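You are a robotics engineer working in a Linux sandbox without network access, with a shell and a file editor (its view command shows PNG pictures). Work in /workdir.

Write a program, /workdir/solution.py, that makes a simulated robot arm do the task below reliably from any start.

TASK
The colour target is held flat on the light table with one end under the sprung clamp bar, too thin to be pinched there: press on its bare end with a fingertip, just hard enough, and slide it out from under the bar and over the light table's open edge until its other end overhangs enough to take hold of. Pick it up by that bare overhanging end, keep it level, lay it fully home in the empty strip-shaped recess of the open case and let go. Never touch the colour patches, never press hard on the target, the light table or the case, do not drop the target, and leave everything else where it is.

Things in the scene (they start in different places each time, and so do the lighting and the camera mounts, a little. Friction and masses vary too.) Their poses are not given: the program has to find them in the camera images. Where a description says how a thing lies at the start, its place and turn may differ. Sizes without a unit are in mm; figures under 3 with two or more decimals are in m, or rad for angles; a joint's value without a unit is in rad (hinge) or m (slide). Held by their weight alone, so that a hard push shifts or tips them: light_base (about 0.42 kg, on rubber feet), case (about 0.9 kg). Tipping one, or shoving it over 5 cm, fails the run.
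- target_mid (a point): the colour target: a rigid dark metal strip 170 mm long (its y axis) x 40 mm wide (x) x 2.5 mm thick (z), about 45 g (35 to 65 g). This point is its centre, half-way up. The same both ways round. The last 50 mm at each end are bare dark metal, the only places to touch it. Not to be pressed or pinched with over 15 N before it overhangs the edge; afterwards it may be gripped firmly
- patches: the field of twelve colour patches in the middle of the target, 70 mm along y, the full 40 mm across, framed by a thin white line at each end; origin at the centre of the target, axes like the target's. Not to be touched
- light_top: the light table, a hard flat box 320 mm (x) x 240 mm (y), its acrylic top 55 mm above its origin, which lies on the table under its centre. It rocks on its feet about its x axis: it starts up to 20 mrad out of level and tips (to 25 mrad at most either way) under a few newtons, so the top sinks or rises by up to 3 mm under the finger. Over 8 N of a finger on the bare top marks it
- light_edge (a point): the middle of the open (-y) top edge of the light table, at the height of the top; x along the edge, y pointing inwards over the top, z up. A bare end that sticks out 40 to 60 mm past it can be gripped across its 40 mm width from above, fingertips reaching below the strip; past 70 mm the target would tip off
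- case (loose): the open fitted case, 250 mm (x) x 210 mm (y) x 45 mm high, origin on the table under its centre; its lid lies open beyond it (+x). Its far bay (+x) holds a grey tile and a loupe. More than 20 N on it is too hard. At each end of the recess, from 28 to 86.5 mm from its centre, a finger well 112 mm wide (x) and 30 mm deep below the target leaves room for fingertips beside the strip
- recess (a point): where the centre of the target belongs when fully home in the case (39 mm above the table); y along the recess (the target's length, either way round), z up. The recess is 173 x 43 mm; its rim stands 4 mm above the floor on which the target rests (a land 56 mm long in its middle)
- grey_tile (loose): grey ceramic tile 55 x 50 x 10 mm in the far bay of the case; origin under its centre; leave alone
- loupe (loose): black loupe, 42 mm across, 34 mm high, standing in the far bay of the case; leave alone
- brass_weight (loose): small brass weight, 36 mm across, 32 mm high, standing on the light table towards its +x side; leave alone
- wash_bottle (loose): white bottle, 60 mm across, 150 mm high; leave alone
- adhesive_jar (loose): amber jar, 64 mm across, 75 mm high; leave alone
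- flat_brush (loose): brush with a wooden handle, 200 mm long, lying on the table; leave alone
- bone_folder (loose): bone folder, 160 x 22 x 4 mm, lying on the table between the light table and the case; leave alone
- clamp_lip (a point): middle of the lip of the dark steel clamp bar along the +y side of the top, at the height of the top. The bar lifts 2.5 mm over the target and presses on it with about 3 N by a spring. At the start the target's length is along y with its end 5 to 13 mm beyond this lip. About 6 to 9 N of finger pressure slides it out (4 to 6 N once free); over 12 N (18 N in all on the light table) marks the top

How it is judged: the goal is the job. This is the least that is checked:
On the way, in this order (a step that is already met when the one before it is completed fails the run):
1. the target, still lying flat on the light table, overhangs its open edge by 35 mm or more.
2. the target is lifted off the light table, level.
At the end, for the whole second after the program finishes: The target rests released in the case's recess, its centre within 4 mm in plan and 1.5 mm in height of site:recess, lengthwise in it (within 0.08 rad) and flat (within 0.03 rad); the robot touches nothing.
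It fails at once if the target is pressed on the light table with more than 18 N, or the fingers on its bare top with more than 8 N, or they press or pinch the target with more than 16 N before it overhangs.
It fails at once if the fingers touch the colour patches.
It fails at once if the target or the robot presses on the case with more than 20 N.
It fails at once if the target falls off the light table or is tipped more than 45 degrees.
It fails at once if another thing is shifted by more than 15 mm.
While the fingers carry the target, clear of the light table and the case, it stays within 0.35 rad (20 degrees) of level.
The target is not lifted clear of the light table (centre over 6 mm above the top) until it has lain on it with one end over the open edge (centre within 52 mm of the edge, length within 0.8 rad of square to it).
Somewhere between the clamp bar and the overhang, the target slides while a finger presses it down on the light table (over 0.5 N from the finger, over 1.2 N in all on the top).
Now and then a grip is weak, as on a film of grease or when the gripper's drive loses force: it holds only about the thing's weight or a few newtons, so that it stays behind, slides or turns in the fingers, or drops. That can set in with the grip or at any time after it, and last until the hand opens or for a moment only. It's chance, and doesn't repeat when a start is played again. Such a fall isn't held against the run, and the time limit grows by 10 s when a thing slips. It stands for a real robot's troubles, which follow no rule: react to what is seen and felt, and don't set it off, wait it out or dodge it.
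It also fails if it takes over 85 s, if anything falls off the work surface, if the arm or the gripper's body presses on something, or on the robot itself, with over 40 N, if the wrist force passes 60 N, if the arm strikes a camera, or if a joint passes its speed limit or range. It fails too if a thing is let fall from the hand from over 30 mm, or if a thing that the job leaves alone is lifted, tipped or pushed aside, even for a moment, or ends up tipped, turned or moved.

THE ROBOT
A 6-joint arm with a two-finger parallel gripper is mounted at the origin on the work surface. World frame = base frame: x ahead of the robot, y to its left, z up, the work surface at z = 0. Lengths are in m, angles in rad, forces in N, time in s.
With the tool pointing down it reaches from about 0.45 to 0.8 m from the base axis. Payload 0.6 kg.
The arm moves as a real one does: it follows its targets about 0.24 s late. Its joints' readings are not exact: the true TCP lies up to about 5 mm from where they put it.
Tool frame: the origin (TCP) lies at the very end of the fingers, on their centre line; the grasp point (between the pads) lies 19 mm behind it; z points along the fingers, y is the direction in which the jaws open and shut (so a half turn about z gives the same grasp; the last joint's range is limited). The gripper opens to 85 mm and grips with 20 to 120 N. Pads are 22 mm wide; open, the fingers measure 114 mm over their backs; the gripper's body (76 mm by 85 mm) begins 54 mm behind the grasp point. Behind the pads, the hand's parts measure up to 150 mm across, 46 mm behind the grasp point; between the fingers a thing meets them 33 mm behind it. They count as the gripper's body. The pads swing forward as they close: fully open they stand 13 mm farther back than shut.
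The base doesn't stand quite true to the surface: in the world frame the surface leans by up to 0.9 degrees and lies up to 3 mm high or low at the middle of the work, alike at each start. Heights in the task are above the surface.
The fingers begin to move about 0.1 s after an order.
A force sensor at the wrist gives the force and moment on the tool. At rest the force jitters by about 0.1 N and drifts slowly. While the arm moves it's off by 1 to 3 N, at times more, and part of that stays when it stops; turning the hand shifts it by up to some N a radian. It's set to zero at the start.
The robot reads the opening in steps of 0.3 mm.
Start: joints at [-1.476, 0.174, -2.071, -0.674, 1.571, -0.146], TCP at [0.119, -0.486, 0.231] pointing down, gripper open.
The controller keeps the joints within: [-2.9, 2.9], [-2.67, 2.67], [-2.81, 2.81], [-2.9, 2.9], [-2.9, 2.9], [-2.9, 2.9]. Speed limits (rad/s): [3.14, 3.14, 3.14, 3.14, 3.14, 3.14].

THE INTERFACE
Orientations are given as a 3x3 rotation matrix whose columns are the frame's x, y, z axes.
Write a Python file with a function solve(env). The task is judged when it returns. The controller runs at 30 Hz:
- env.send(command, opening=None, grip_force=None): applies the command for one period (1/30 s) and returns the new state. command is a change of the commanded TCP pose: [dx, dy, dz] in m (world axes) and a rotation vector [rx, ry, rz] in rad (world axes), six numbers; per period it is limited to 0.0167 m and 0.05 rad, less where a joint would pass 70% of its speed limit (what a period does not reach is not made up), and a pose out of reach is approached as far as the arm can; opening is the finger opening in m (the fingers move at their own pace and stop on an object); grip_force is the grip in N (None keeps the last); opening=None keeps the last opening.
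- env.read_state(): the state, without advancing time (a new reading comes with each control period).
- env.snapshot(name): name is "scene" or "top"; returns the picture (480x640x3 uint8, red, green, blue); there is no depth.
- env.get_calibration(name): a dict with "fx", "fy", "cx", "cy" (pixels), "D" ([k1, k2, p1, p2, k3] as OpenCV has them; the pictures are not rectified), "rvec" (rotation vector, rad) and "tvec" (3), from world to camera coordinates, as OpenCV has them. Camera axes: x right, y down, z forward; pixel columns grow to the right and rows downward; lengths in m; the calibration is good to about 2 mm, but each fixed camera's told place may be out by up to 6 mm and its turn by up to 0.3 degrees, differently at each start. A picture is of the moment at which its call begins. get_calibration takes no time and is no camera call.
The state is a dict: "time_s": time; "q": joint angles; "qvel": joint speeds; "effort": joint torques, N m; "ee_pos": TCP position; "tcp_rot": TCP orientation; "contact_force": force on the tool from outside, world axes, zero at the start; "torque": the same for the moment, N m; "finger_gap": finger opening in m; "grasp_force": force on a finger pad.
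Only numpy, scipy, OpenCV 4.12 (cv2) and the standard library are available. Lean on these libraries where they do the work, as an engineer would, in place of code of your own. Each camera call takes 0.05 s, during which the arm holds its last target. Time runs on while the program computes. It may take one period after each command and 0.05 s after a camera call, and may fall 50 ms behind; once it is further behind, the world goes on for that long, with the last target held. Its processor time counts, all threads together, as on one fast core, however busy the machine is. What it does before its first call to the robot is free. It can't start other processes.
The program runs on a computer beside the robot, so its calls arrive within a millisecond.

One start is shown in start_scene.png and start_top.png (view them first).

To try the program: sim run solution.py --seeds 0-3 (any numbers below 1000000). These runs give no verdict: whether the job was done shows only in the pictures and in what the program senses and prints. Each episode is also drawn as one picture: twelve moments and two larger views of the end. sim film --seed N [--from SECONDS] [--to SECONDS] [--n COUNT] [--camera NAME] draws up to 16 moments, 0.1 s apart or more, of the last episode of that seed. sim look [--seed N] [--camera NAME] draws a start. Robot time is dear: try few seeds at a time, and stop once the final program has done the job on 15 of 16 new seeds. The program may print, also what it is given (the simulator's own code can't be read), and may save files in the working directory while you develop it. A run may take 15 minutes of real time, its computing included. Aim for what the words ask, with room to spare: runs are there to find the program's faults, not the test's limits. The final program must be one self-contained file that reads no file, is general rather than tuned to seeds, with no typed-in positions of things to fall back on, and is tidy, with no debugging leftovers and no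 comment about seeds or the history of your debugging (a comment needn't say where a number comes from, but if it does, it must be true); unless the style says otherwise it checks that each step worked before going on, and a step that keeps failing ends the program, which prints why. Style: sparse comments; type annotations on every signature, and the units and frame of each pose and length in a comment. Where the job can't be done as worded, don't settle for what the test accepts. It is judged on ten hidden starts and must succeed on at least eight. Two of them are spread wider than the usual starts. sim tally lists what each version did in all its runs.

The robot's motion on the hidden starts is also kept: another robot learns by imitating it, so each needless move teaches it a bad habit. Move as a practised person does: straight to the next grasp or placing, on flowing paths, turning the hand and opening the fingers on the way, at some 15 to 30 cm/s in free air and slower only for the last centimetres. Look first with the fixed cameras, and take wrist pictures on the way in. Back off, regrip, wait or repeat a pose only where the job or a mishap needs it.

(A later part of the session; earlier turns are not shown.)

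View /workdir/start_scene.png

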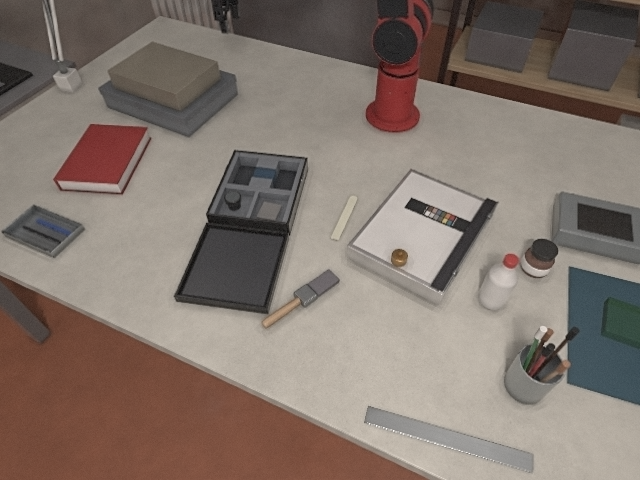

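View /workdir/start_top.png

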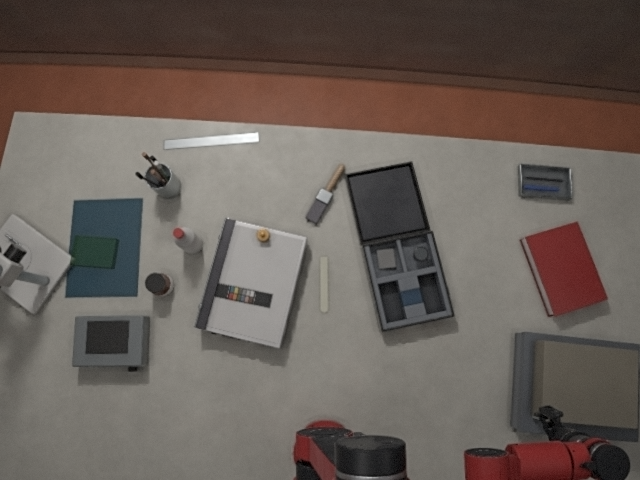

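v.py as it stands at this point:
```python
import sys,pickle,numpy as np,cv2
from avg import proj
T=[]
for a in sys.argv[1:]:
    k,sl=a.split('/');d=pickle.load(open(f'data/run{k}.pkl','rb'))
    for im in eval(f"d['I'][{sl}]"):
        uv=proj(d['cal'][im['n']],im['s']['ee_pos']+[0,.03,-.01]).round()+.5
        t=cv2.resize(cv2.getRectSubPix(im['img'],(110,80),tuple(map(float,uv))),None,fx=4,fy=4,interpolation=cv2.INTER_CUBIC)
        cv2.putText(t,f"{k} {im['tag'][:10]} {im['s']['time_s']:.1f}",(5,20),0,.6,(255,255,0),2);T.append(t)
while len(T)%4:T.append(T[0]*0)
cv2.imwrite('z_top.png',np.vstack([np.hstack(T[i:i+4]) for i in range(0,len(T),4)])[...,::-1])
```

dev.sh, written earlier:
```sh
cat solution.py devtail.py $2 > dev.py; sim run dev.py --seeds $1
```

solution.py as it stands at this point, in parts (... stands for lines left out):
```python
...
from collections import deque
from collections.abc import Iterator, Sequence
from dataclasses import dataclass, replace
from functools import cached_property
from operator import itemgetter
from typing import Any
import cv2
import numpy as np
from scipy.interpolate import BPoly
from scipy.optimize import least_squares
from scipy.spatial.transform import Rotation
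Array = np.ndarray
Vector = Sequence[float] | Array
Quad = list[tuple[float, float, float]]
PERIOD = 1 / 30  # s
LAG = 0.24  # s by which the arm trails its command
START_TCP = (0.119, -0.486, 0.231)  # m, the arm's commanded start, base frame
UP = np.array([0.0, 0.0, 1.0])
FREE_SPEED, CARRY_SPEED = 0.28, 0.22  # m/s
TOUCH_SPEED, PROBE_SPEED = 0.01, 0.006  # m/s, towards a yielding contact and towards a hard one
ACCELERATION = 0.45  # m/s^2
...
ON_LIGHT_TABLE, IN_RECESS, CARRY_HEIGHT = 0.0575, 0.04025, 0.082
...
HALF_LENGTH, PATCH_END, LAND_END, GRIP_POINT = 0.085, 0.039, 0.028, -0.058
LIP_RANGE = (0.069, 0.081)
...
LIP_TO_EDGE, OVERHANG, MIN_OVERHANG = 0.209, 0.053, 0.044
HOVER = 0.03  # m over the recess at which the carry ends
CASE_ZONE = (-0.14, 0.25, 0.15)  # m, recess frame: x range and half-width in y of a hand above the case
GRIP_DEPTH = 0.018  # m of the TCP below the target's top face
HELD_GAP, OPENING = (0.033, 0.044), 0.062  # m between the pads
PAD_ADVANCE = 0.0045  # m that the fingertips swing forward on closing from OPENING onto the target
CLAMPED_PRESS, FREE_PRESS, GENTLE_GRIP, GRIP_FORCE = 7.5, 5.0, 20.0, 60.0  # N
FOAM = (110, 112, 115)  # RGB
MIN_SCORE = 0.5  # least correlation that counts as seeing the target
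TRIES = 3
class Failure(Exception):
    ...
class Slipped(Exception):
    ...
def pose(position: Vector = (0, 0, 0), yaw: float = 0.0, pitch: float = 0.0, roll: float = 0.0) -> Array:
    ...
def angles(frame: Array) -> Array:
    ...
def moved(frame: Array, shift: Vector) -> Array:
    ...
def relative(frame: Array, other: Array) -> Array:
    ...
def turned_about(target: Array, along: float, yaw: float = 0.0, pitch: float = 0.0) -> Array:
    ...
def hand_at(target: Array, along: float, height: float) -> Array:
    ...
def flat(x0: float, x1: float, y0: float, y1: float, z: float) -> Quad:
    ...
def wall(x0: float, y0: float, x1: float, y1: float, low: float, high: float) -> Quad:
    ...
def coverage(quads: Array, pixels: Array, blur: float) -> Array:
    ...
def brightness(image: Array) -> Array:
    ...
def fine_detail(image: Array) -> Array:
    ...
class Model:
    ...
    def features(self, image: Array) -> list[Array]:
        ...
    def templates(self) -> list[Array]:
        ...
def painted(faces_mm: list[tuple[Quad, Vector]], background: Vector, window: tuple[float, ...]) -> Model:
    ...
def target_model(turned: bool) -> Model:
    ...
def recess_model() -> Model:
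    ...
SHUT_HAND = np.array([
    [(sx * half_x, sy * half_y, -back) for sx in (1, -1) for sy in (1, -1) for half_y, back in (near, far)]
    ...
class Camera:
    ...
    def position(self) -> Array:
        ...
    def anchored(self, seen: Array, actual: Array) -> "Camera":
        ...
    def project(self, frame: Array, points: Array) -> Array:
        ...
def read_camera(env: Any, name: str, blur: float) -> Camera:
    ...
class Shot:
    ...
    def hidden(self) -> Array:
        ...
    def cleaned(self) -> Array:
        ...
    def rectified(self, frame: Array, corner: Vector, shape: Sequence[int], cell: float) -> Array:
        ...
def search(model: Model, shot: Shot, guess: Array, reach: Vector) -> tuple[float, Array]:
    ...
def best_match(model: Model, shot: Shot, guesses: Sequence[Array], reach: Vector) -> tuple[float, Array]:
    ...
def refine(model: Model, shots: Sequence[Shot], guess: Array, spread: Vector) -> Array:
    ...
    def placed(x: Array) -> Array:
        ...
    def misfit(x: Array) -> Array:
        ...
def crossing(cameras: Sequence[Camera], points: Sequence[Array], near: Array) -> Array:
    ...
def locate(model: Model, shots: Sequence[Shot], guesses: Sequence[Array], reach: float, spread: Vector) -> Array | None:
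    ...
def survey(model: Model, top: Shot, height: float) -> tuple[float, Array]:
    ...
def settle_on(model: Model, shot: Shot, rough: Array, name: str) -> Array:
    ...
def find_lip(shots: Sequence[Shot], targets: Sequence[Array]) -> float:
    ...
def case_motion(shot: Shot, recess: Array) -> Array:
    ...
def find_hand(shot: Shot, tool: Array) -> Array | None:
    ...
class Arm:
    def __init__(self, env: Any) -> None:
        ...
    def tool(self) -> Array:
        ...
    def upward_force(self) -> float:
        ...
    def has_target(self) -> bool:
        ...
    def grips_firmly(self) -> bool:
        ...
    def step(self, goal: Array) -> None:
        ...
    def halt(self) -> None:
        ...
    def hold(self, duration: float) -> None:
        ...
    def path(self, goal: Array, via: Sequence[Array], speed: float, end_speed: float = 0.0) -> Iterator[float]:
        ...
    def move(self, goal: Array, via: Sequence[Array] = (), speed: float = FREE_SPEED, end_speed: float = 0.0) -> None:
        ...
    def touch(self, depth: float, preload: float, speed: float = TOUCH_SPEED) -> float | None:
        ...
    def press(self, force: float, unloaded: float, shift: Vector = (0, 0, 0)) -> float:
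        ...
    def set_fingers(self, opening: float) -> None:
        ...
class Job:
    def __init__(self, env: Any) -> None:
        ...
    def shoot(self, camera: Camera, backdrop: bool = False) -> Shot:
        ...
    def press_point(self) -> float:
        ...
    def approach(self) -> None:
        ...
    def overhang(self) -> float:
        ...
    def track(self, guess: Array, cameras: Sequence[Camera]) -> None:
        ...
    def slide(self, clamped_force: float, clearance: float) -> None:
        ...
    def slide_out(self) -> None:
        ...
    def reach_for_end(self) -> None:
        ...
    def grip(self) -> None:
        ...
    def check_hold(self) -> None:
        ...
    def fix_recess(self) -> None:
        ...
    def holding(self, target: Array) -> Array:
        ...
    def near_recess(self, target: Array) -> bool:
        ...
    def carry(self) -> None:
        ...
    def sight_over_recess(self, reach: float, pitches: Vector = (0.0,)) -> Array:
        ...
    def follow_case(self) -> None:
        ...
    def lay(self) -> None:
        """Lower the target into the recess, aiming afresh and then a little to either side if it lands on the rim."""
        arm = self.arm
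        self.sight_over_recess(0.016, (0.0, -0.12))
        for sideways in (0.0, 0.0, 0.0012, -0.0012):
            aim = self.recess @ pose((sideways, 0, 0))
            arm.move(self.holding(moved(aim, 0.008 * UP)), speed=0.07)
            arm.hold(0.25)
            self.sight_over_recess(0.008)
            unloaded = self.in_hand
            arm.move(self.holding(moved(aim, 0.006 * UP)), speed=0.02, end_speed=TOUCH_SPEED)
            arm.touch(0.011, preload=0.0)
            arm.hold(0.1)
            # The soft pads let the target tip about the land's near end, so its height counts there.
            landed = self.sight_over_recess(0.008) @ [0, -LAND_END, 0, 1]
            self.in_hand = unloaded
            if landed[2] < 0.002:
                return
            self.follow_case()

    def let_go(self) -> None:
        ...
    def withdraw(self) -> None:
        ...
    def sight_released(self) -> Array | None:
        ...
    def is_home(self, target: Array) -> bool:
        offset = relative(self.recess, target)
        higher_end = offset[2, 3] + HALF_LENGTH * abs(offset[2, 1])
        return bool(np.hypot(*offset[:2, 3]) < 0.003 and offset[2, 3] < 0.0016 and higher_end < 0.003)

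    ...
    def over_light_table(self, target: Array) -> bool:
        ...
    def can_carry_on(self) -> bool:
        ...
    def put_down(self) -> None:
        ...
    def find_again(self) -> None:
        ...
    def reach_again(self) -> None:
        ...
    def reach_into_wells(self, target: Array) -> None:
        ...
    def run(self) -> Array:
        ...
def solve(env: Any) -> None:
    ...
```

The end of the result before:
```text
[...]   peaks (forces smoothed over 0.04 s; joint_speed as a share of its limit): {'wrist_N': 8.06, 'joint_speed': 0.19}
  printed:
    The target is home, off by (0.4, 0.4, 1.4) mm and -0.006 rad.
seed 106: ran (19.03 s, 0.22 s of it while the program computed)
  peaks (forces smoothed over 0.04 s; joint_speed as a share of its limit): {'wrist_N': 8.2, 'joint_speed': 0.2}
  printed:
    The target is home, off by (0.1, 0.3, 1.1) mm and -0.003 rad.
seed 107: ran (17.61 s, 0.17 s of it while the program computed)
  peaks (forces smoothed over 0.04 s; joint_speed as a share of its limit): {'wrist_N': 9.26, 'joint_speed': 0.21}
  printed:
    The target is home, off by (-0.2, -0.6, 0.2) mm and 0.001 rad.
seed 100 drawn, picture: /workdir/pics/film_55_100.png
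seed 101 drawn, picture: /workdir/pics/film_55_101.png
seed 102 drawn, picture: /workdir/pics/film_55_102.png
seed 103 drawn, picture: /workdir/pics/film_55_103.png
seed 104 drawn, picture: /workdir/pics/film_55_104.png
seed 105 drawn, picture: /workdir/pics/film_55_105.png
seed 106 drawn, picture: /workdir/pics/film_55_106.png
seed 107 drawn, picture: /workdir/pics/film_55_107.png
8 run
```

```bash
cd /workdir; bash dev.sh 105,106 | grep -v 'track slip\|check_hold' | tee o.log; python3 v.py $(grep ' log ' o.log | awk '{print $2"/-8:"}')
```

View /workdir/z_top.png

View /workdir/pics/film_55_105.png

```text
seed 105: ran (19.92 s, 0.15 s of it while the program computed)
  peaks (forces smoothed over 0.04 s; joint_speed as a share of its limit): {'wrist_N': 8.06, 'joint_speed': 0.19}
  printed:
    4.60 approach done
    6.90 touch -0.21 z 85.5 -> 58.7
    10.47 slide_out done
    10.47 fix_recess [649.6 186.8  61.8] [ -8.  -13.8   0.2] lip 74.2 recess [ 508.5 -307.3   44.5] [-6.1  0.   0. ]
    11.93 reach_for_end done
    12.33 grip 0.037504 59.7 [-57.4   0.4 -16.4]
    15.45 carry done
    15.55 sight_over_recess [10.3 12.4 38.6] [ 14.  -21.3  -2.2] [0.82, 0.73, 0.73] hand [-54.5   2.8 -14. ]
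    16.28 sight_over_recess [-0.7  0.3  9.5] [-6.4  1.3  0.3] [0.85, 0.83] hand [-54.4   3.1 -14. ]
    17.28 touch -0.39 z 38.2 -> 30.5
    17.48 sight_over_recess [ 0.6 -0.5  1.7] [ 4.5 28.4 -2.5] [0.85, 0.8] hand [-54.2   3.  -15.3]
    17.48 lay done
    18.62 is_home True [0.4 0.3 1.4] [ -5.1 -14.8  -0. ] []
    18.62 is_home True [0.4 0.3 1.4] [ -5.1 -14.8  -0. ] []
    The target is home, off by (0.4, 0.3, 1.4) mm and -0.005 rad.
    log 052673
    slide Fz range -1.2 8.5
    lay Fz range -2.0 4.3
seed 106: ran (19.11 s, 0.26 s of it while the program computed)
  peaks (forces smoothed over 0.04 s; joint_speed as a share of its limit): {'wrist_N': 8.27, 'joint_speed': 0.2}
  printed:
    4.47 approach done
    6.61 touch 0.21 z 84.9 -> 59.8
    10.21 slide_out done
    10.21 fix_recess [558.1 179.1  63.8] [-108.3  -22.6   -0.2] lip 76.5 recess [ 514.7 -212.5   46.6] [169.3   0.    0. ]
    11.68 reach_for_end done
    12.07 grip 0.037797000000000004 59.6 [-57.5   0.5 -16.4]
    14.57 carry done
    14.68 sight_over_recess [13.8 12.3 41.3] [  9.1 -46.    1.4] [0.82, 0.76, 0.74] hand [-54.6  -3.7 -17.4]
    15.51 sight_over_recess [-0.   0.5  9.3] [-1.3  4.8 -0.1] [0.83, 0.83] hand [-54.9  -3.6 -17.2]
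    16.48 touch -0.29 z 35.5 -> 27.7
    16.68 sight_over_recess [0.3 0.2 2.2] [-0.7 31.6 -1.7] [0.83, 0.82] hand [-55.1  -3.7 -19.4]
    16.68 lay done
    17.81 is_home True [0.2 0.2 1. ] [ -2.7 -15.6  -0. ] []
    17.81 is_home True [0.2 0.2 1. ] [ -2.7 -15.6  -0. ] []
    The target is home, off by (0.2, 0.2, 1.0) mm and -0.003 rad.
    log 033131
    slide Fz range -1.8 8.5
    lay Fz range -1.2 5.1
seed 105 drawn, picture: /workdir/pics/film_57_105.png
seed 106 drawn, picture: /workdir/pics/film_57_106.png
2 run
```

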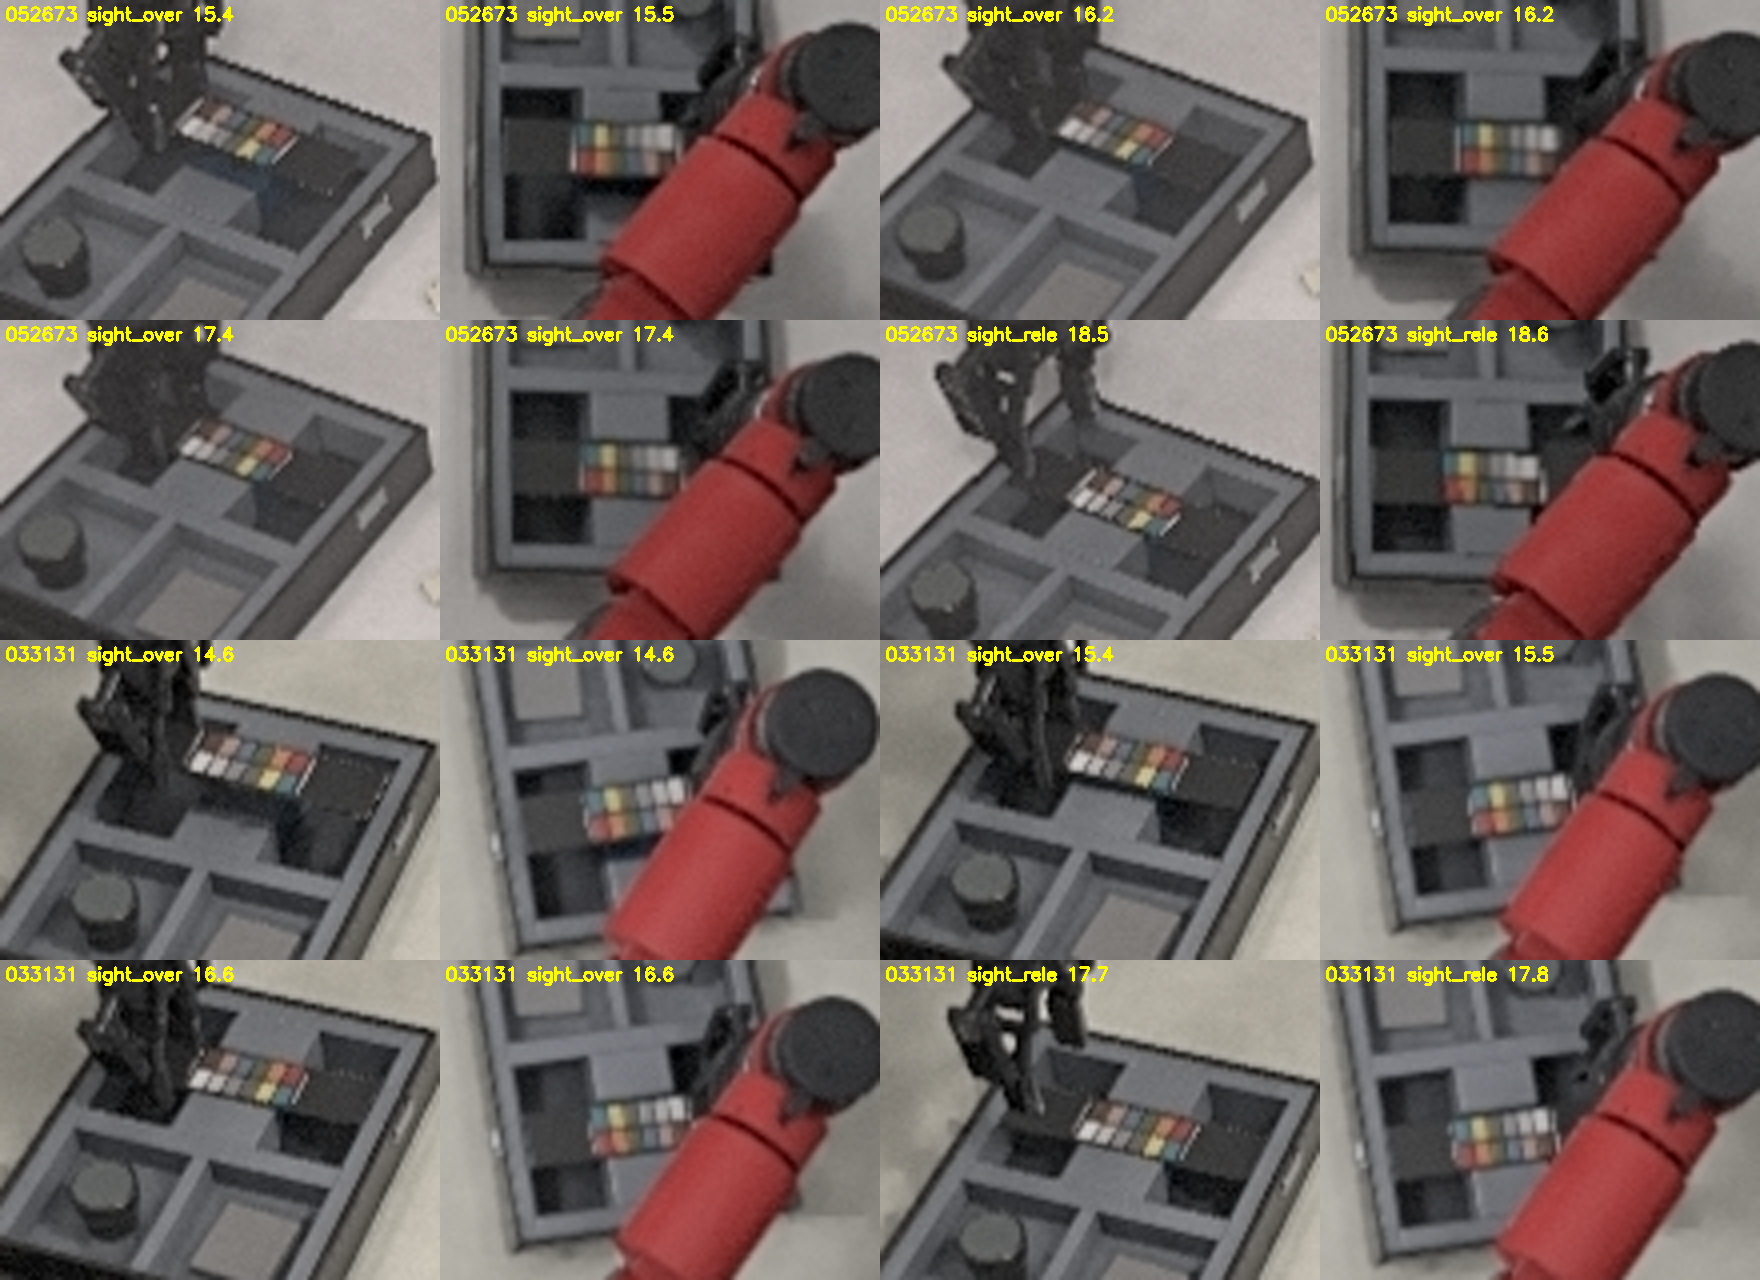

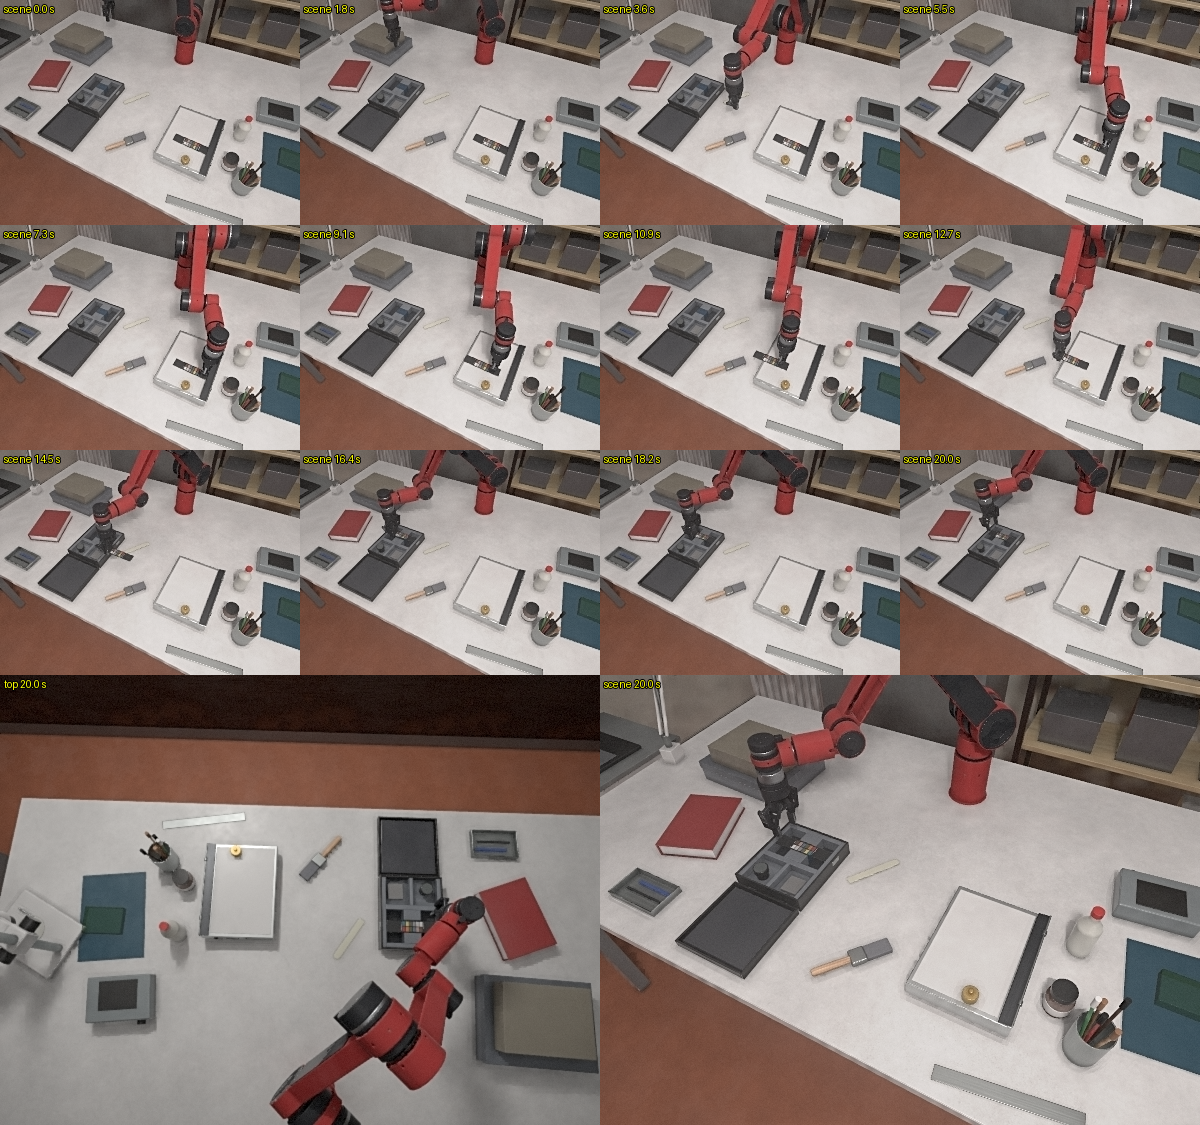

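```bash
cd /workdir; python3 - <<'E'
s=open('solution.py').read()
def rep(a,b):
    global s
    assert s.count(a)==1,(a,s.count(a));s=s.replace(a,b)
rep("if landed[2] < 0.002:","if landed[2] < 0.0024:")
rep('''        higher_end = offset[2, 3] + HALF_LENGTH * abs(offset[2, 1])
        return bool(np.hypot(*offset[:2, 3]) < 0.003 and offset[2, 3] < 0.0016 and higher_end < 0.003)
''','''        aside, height = np.abs(offset[:2, 3]).max(), offset[2, 3]
        if aside < 0.001:  # too well centred to reach the rim
            return bool(height < 0.0024)
        higher_end = height + HALF_LENGTH * abs(offset[2, 1])
        return bool(aside < 0.0025 and height < 0.0016 and higher_end < 0.003)
''')
open('solution.py','w').write(s)
E
sim run solution.py --seeds 200-207 | grep -v 'drawn\|printed'
```

```text
seed 200: ran (19.52 s, 0.23 s of it while the program computed)
  peaks (forces smoothed over 0.04 s; joint_speed as a share of its limit): {'wrist_N': 8.5, 'joint_speed': 0.2}
    The target is home, off by (-0.1, 0.1, 0.5) mm and 0.010 rad.
seed 201: ran (18.82 s, 0.2 s of it while the program computed)
  peaks (forces smoothed over 0.04 s; joint_speed as a share of its limit): {'wrist_N': 9.02, 'joint_speed': 0.19}
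    The target is home, off by (0.4, -0.1, -0.0) mm and 0.011 rad.
seed 202: ran (19.97 s, 0.21 s of it while the program computed)
  peaks (forces smoothed over 0.04 s; joint_speed as a share of its limit): {'wrist_N': 8.35, 'joint_speed': 0.18}
    The target is home, off by (0.1, 0.0, 1.2) mm and 0.007 rad.
seed 203: ran (18.17 s, 0.17 s of it while the program computed)
  peaks (forces smoothed over 0.04 s; joint_speed as a share of its limit): {'wrist_N': 8.58, 'joint_speed': 0.2}
    The target is home, off by (-0.3, 0.3, 0.2) mm and -0.025 rad.
seed 204: ran (19.52 s, 0.19 s of it while the program computed)
  peaks (forces smoothed over 0.04 s; joint_speed as a share of its limit): {'wrist_N': 8.46, 'joint_speed': 0.2}
    The hold on the target is in doubt at 16.1 s.
    The target is home, off by (1.3, -0.5, 0.1) mm and -0.020 rad.
seed 205: ran (18.92 s, 0.17 s of it while the program computed)
  peaks (forces smoothed over 0.04 s; joint_speed as a share of its limit): {'wrist_N': 9.12, 'joint_speed': 0.21}
    The target is home, off by (-0.1, 0.6, 0.4) mm and 0.004 rad.
seed 206: ran (20.04 s, 0.21 s of it while the program computed)
  peaks (forces smoothed over 0.04 s; joint_speed as a share of its limit): {'wrist_N': 8.5, 'joint_speed': 0.19}
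    The target is home, off by (0.0, -0.2, -0.1) mm and 0.003 rad.
seed 207: ran (19.07 s, 0.16 s of it while the program computed)
  peaks (forces smoothed over 0.04 s; joint_speed as a share of its limit): {'wrist_N': 8.74, 'joint_speed': 0.18}
    The target is home, off by (0.1, -0.1, 0.4) mm and 0.009 rad.
8 run
```

```bash
cd /workdir; sim run solution.py --seeds 208-215 | grep -v 'drawn\|printed'; python3 - <<'E'
import cv2,glob,numpy as np
T=[]
for s in range(200,216):
    i=cv2.imread(sorted(glob.glob(f'pics/film_*_{s}.png'))[-1])[740:1050,660:1120].copy();cv2.putText(i,str(s),(5,300),0,.8,(0,255,255),2);T.append(i)
cv2.imwrite('z_top.png',np.vstack([np.hstack(T[i:i+4]) for i in range(0,16,4)]))
E
sim tally solution.py | tail -8
```

View /workdir/z_top.png

```text
seed 208: ran (19.68 s, 0.23 s of it while the program computed)
  peaks (forces smoothed over 0.04 s; joint_speed as a share of its limit): {'wrist_N': 8.57, 'joint_speed': 0.19}
    The target is home, off by (0.9, -0.3, -0.5) mm and 0.010 rad.
seed 209: ran (18.62 s, 0.2 s of it while the program computed)
  peaks (forces smoothed over 0.04 s; joint_speed as a share of its limit): {'wrist_N': 8.65, 'joint_speed': 0.21}
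    The target is home, off by (-0.0, 0.1, 0.6) mm and 0.006 rad.
seed 210: ran (18.52 s, 0.17 s of it while the program computed)
  peaks (forces smoothed over 0.04 s; joint_speed as a share of its limit): {'wrist_N': 8.61, 'joint_speed': 0.19}
    The target is home, off by (-0.8, 0.1, 0.4) mm and -0.006 rad.
seed 211: ran (19.67 s, 0.22 s of it while the program computed)
  peaks (forces smoothed over 0.04 s; joint_speed as a share of its limit): {'wrist_N': 8.3, 'joint_speed': 0.18}
    The target is home, off by (-0.3, 0.2, 0.2) mm and 0.016 rad.
seed 212: ran (19.18 s, 0.18 s of it while the program computed)
  peaks (forces smoothed over 0.04 s; joint_speed as a share of its limit): {'wrist_N': 8.49, 'joint_speed': 0.18}
    The target is home, off by (-0.2, -0.1, 0.6) mm and 0.006 rad.
seed 213: ran (18.85 s, 0.17 s of it while the program computed)
  peaks (forces smoothed over 0.04 s; joint_speed as a share of its limit): {'wrist_N': 7.99, 'joint_speed': 0.17}
    The target is home, off by (0.1, 0.1, 0.6) mm and 0.003 rad.
seed 214: ran (19.65 s, 0.25 s of it while the program computed)
  peaks (forces smoothed over 0.04 s; joint_speed as a share of its limit): {'wrist_N': 8.5, 'joint_speed': 0.17}
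    The target is home, off by (0.7, 0.8, 0.5) mm and 0.013 rad.
seed 215: ran (18.42 s, 0.18 s of it while the program computed)
  peaks (forces smoothed over 0.04 s; joint_speed as a share of its limit): {'wrist_N': 9.32, 'joint_speed': 0.18}
    The target is home, off by (0.2, -0.0, 0.3) mm and -0.000 rad.
8 run
version 8, dev.py: 4 runs, on seeds 3,5,7-8; peak wrist force 55 N, highest fall 58 mm, largest shift of a thing to be left alone 3 mm
version 9, dev.py: 4 runs, on seeds 9-10,12-13; peak wrist force 21 N, highest fall 23 mm, largest shift of a thing to be left alone 14 mm
version 10, dev.py: 3 runs, on seeds 1,14-15; peak wrist force 9 N, highest fall 0 mm, largest shift of a thing to be left alone 5 mm
version 11, dev.py: 2 runs, on seeds 3,9; peak wrist force 9 N, highest fall 10 mm, largest shift of a thing to be left alone 3 mm
version 12, dev.py: 1 runs, on seeds 15; peak wrist force 8 N, highest fall 0 mm, largest shift of a thing to be left alone 1 mm
version 13, solution.py: 8 runs, on seeds 100-107; peak wrist force 10 N, highest fall 0 mm, largest shift of a thing to be left alone 3 mm
version 14, dev.py: 2 runs, on seeds 105-106; peak wrist force 8 N, highest fall 0 mm, largest shift of a thing to be left alone 1 mm
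version 15, solution.py as it stands: 16 runs, on seeds 200-215; peak wrist force 9 N, highest fall 0 mm, largest shift of a thing to be left alone 4 mm
```

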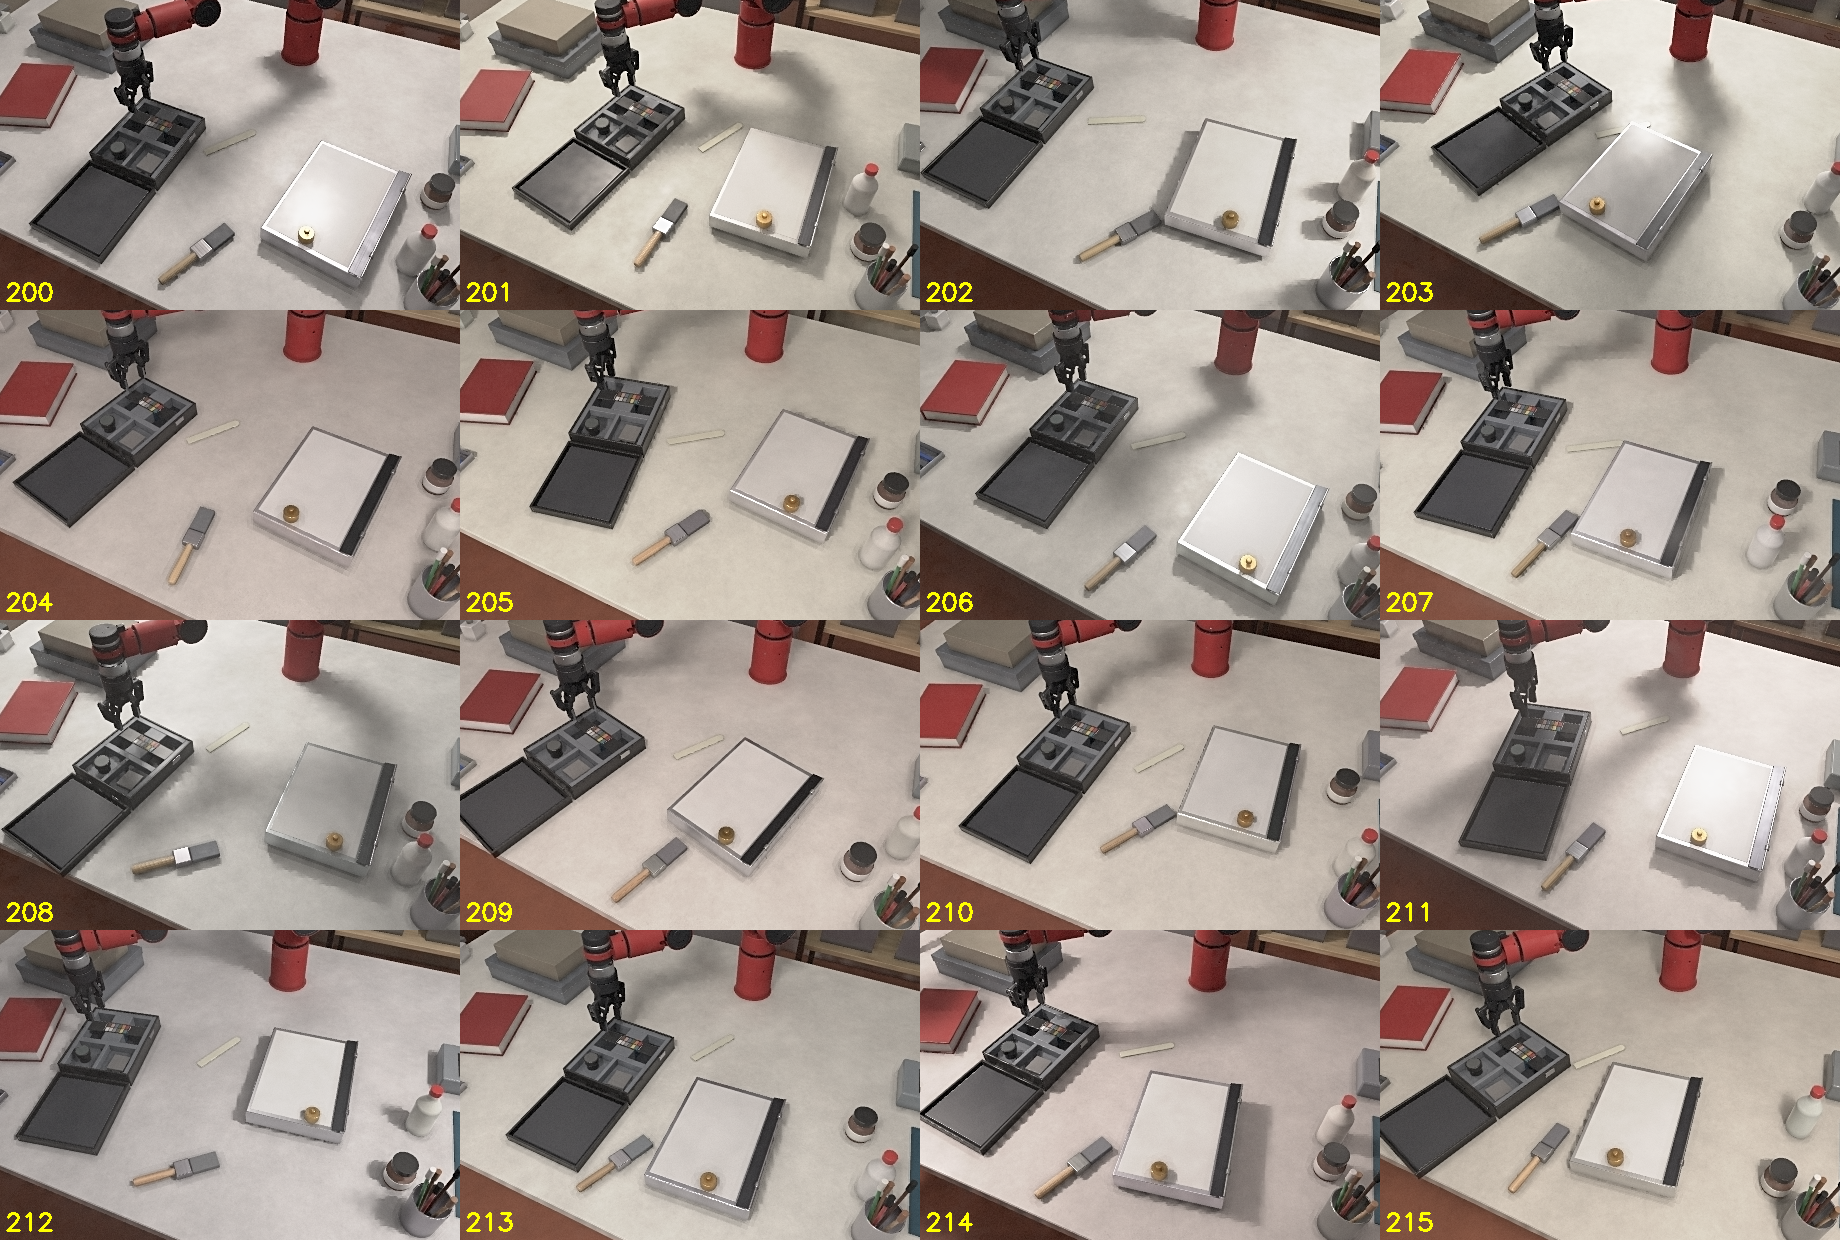

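```bash
cd /workdir; sim tally | head -9; python3 - <<'E'
import pickle,numpy as np,cv2
T=[]
for k in('018498','073677'):
    I=[i for i in pickle.load(open(f'data/run{k}.pkl','rb'))['I'] if i['n']=='scene'];tr=[i for i in I if i['tag']=='track']
    T.append(np.hstack([np.clip(128+2*(b['img'].astype(int)-I[0]['img']),0,255).astype('u1')[110:370,150:620] for b in(tr[0],tr[-1],I[-1])]))
cv2.imwrite('z_top.png',cv2.resize(np.vstack(T),None,fx=1.35,fy=1.35)[...,::-1])
E
```

View /workdir/z_top.png

```text
versions 1-3: 17 runs
version 4, explore2.py: 6 runs, on seeds 1-2,4,6,9,11; peak wrist force 1 N, highest fall 0 mm, largest shift of a thing to be left alone 0 mm
version 5, dev.py: 2 runs, on seeds 0-1; peak wrist force 10 N, highest fall 0 mm, largest shift of a thing to be left alone 2 mm
version 6, dev.py: 4 runs, on seeds 0,2,6,11; peak wrist force 61 N, highest fall 2 mm, largest shift of a thing to be left alone 5 mm
version 7, dev.py: 4 runs, on seeds 2,4,6,11; peak wrist force 10 N, highest fall 0 mm, largest shift of a thing to be left alone 2 mm
version 8, dev.py: 4 runs, on seeds 3,5,7-8; peak wrist force 55 N, highest fall 58 mm, largest shift of a thing to be left alone 3 mm
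version 9, dev.py: 4 runs, on seeds 9-10,12-13; peak wrist force 21 N, highest fall 23 mm, largest shift of a thing to be left alone 14 mm
version 10, dev.py: 3 runs, on seeds 1,14-15; peak wrist force 9 N, highest fall 0 mm, largest shift of a thing to be left alone 5 mm
version 11, dev.py: 2 runs, on seeds 3,9; peak wrist force 9 N, highest fall 10 mm, largest shift of a thing to be left alone 3 mm
```

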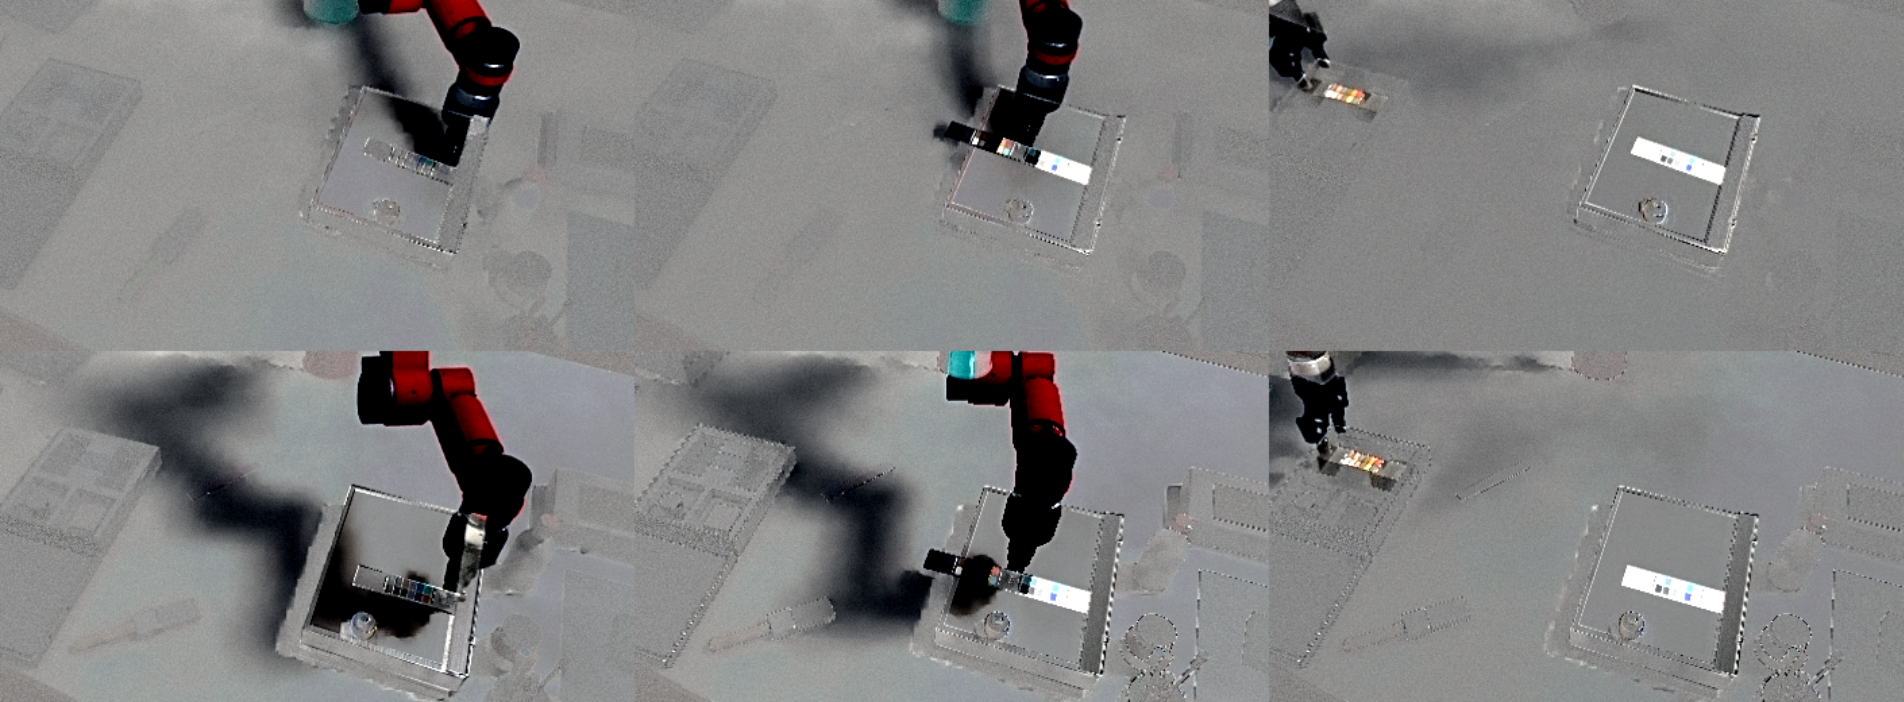

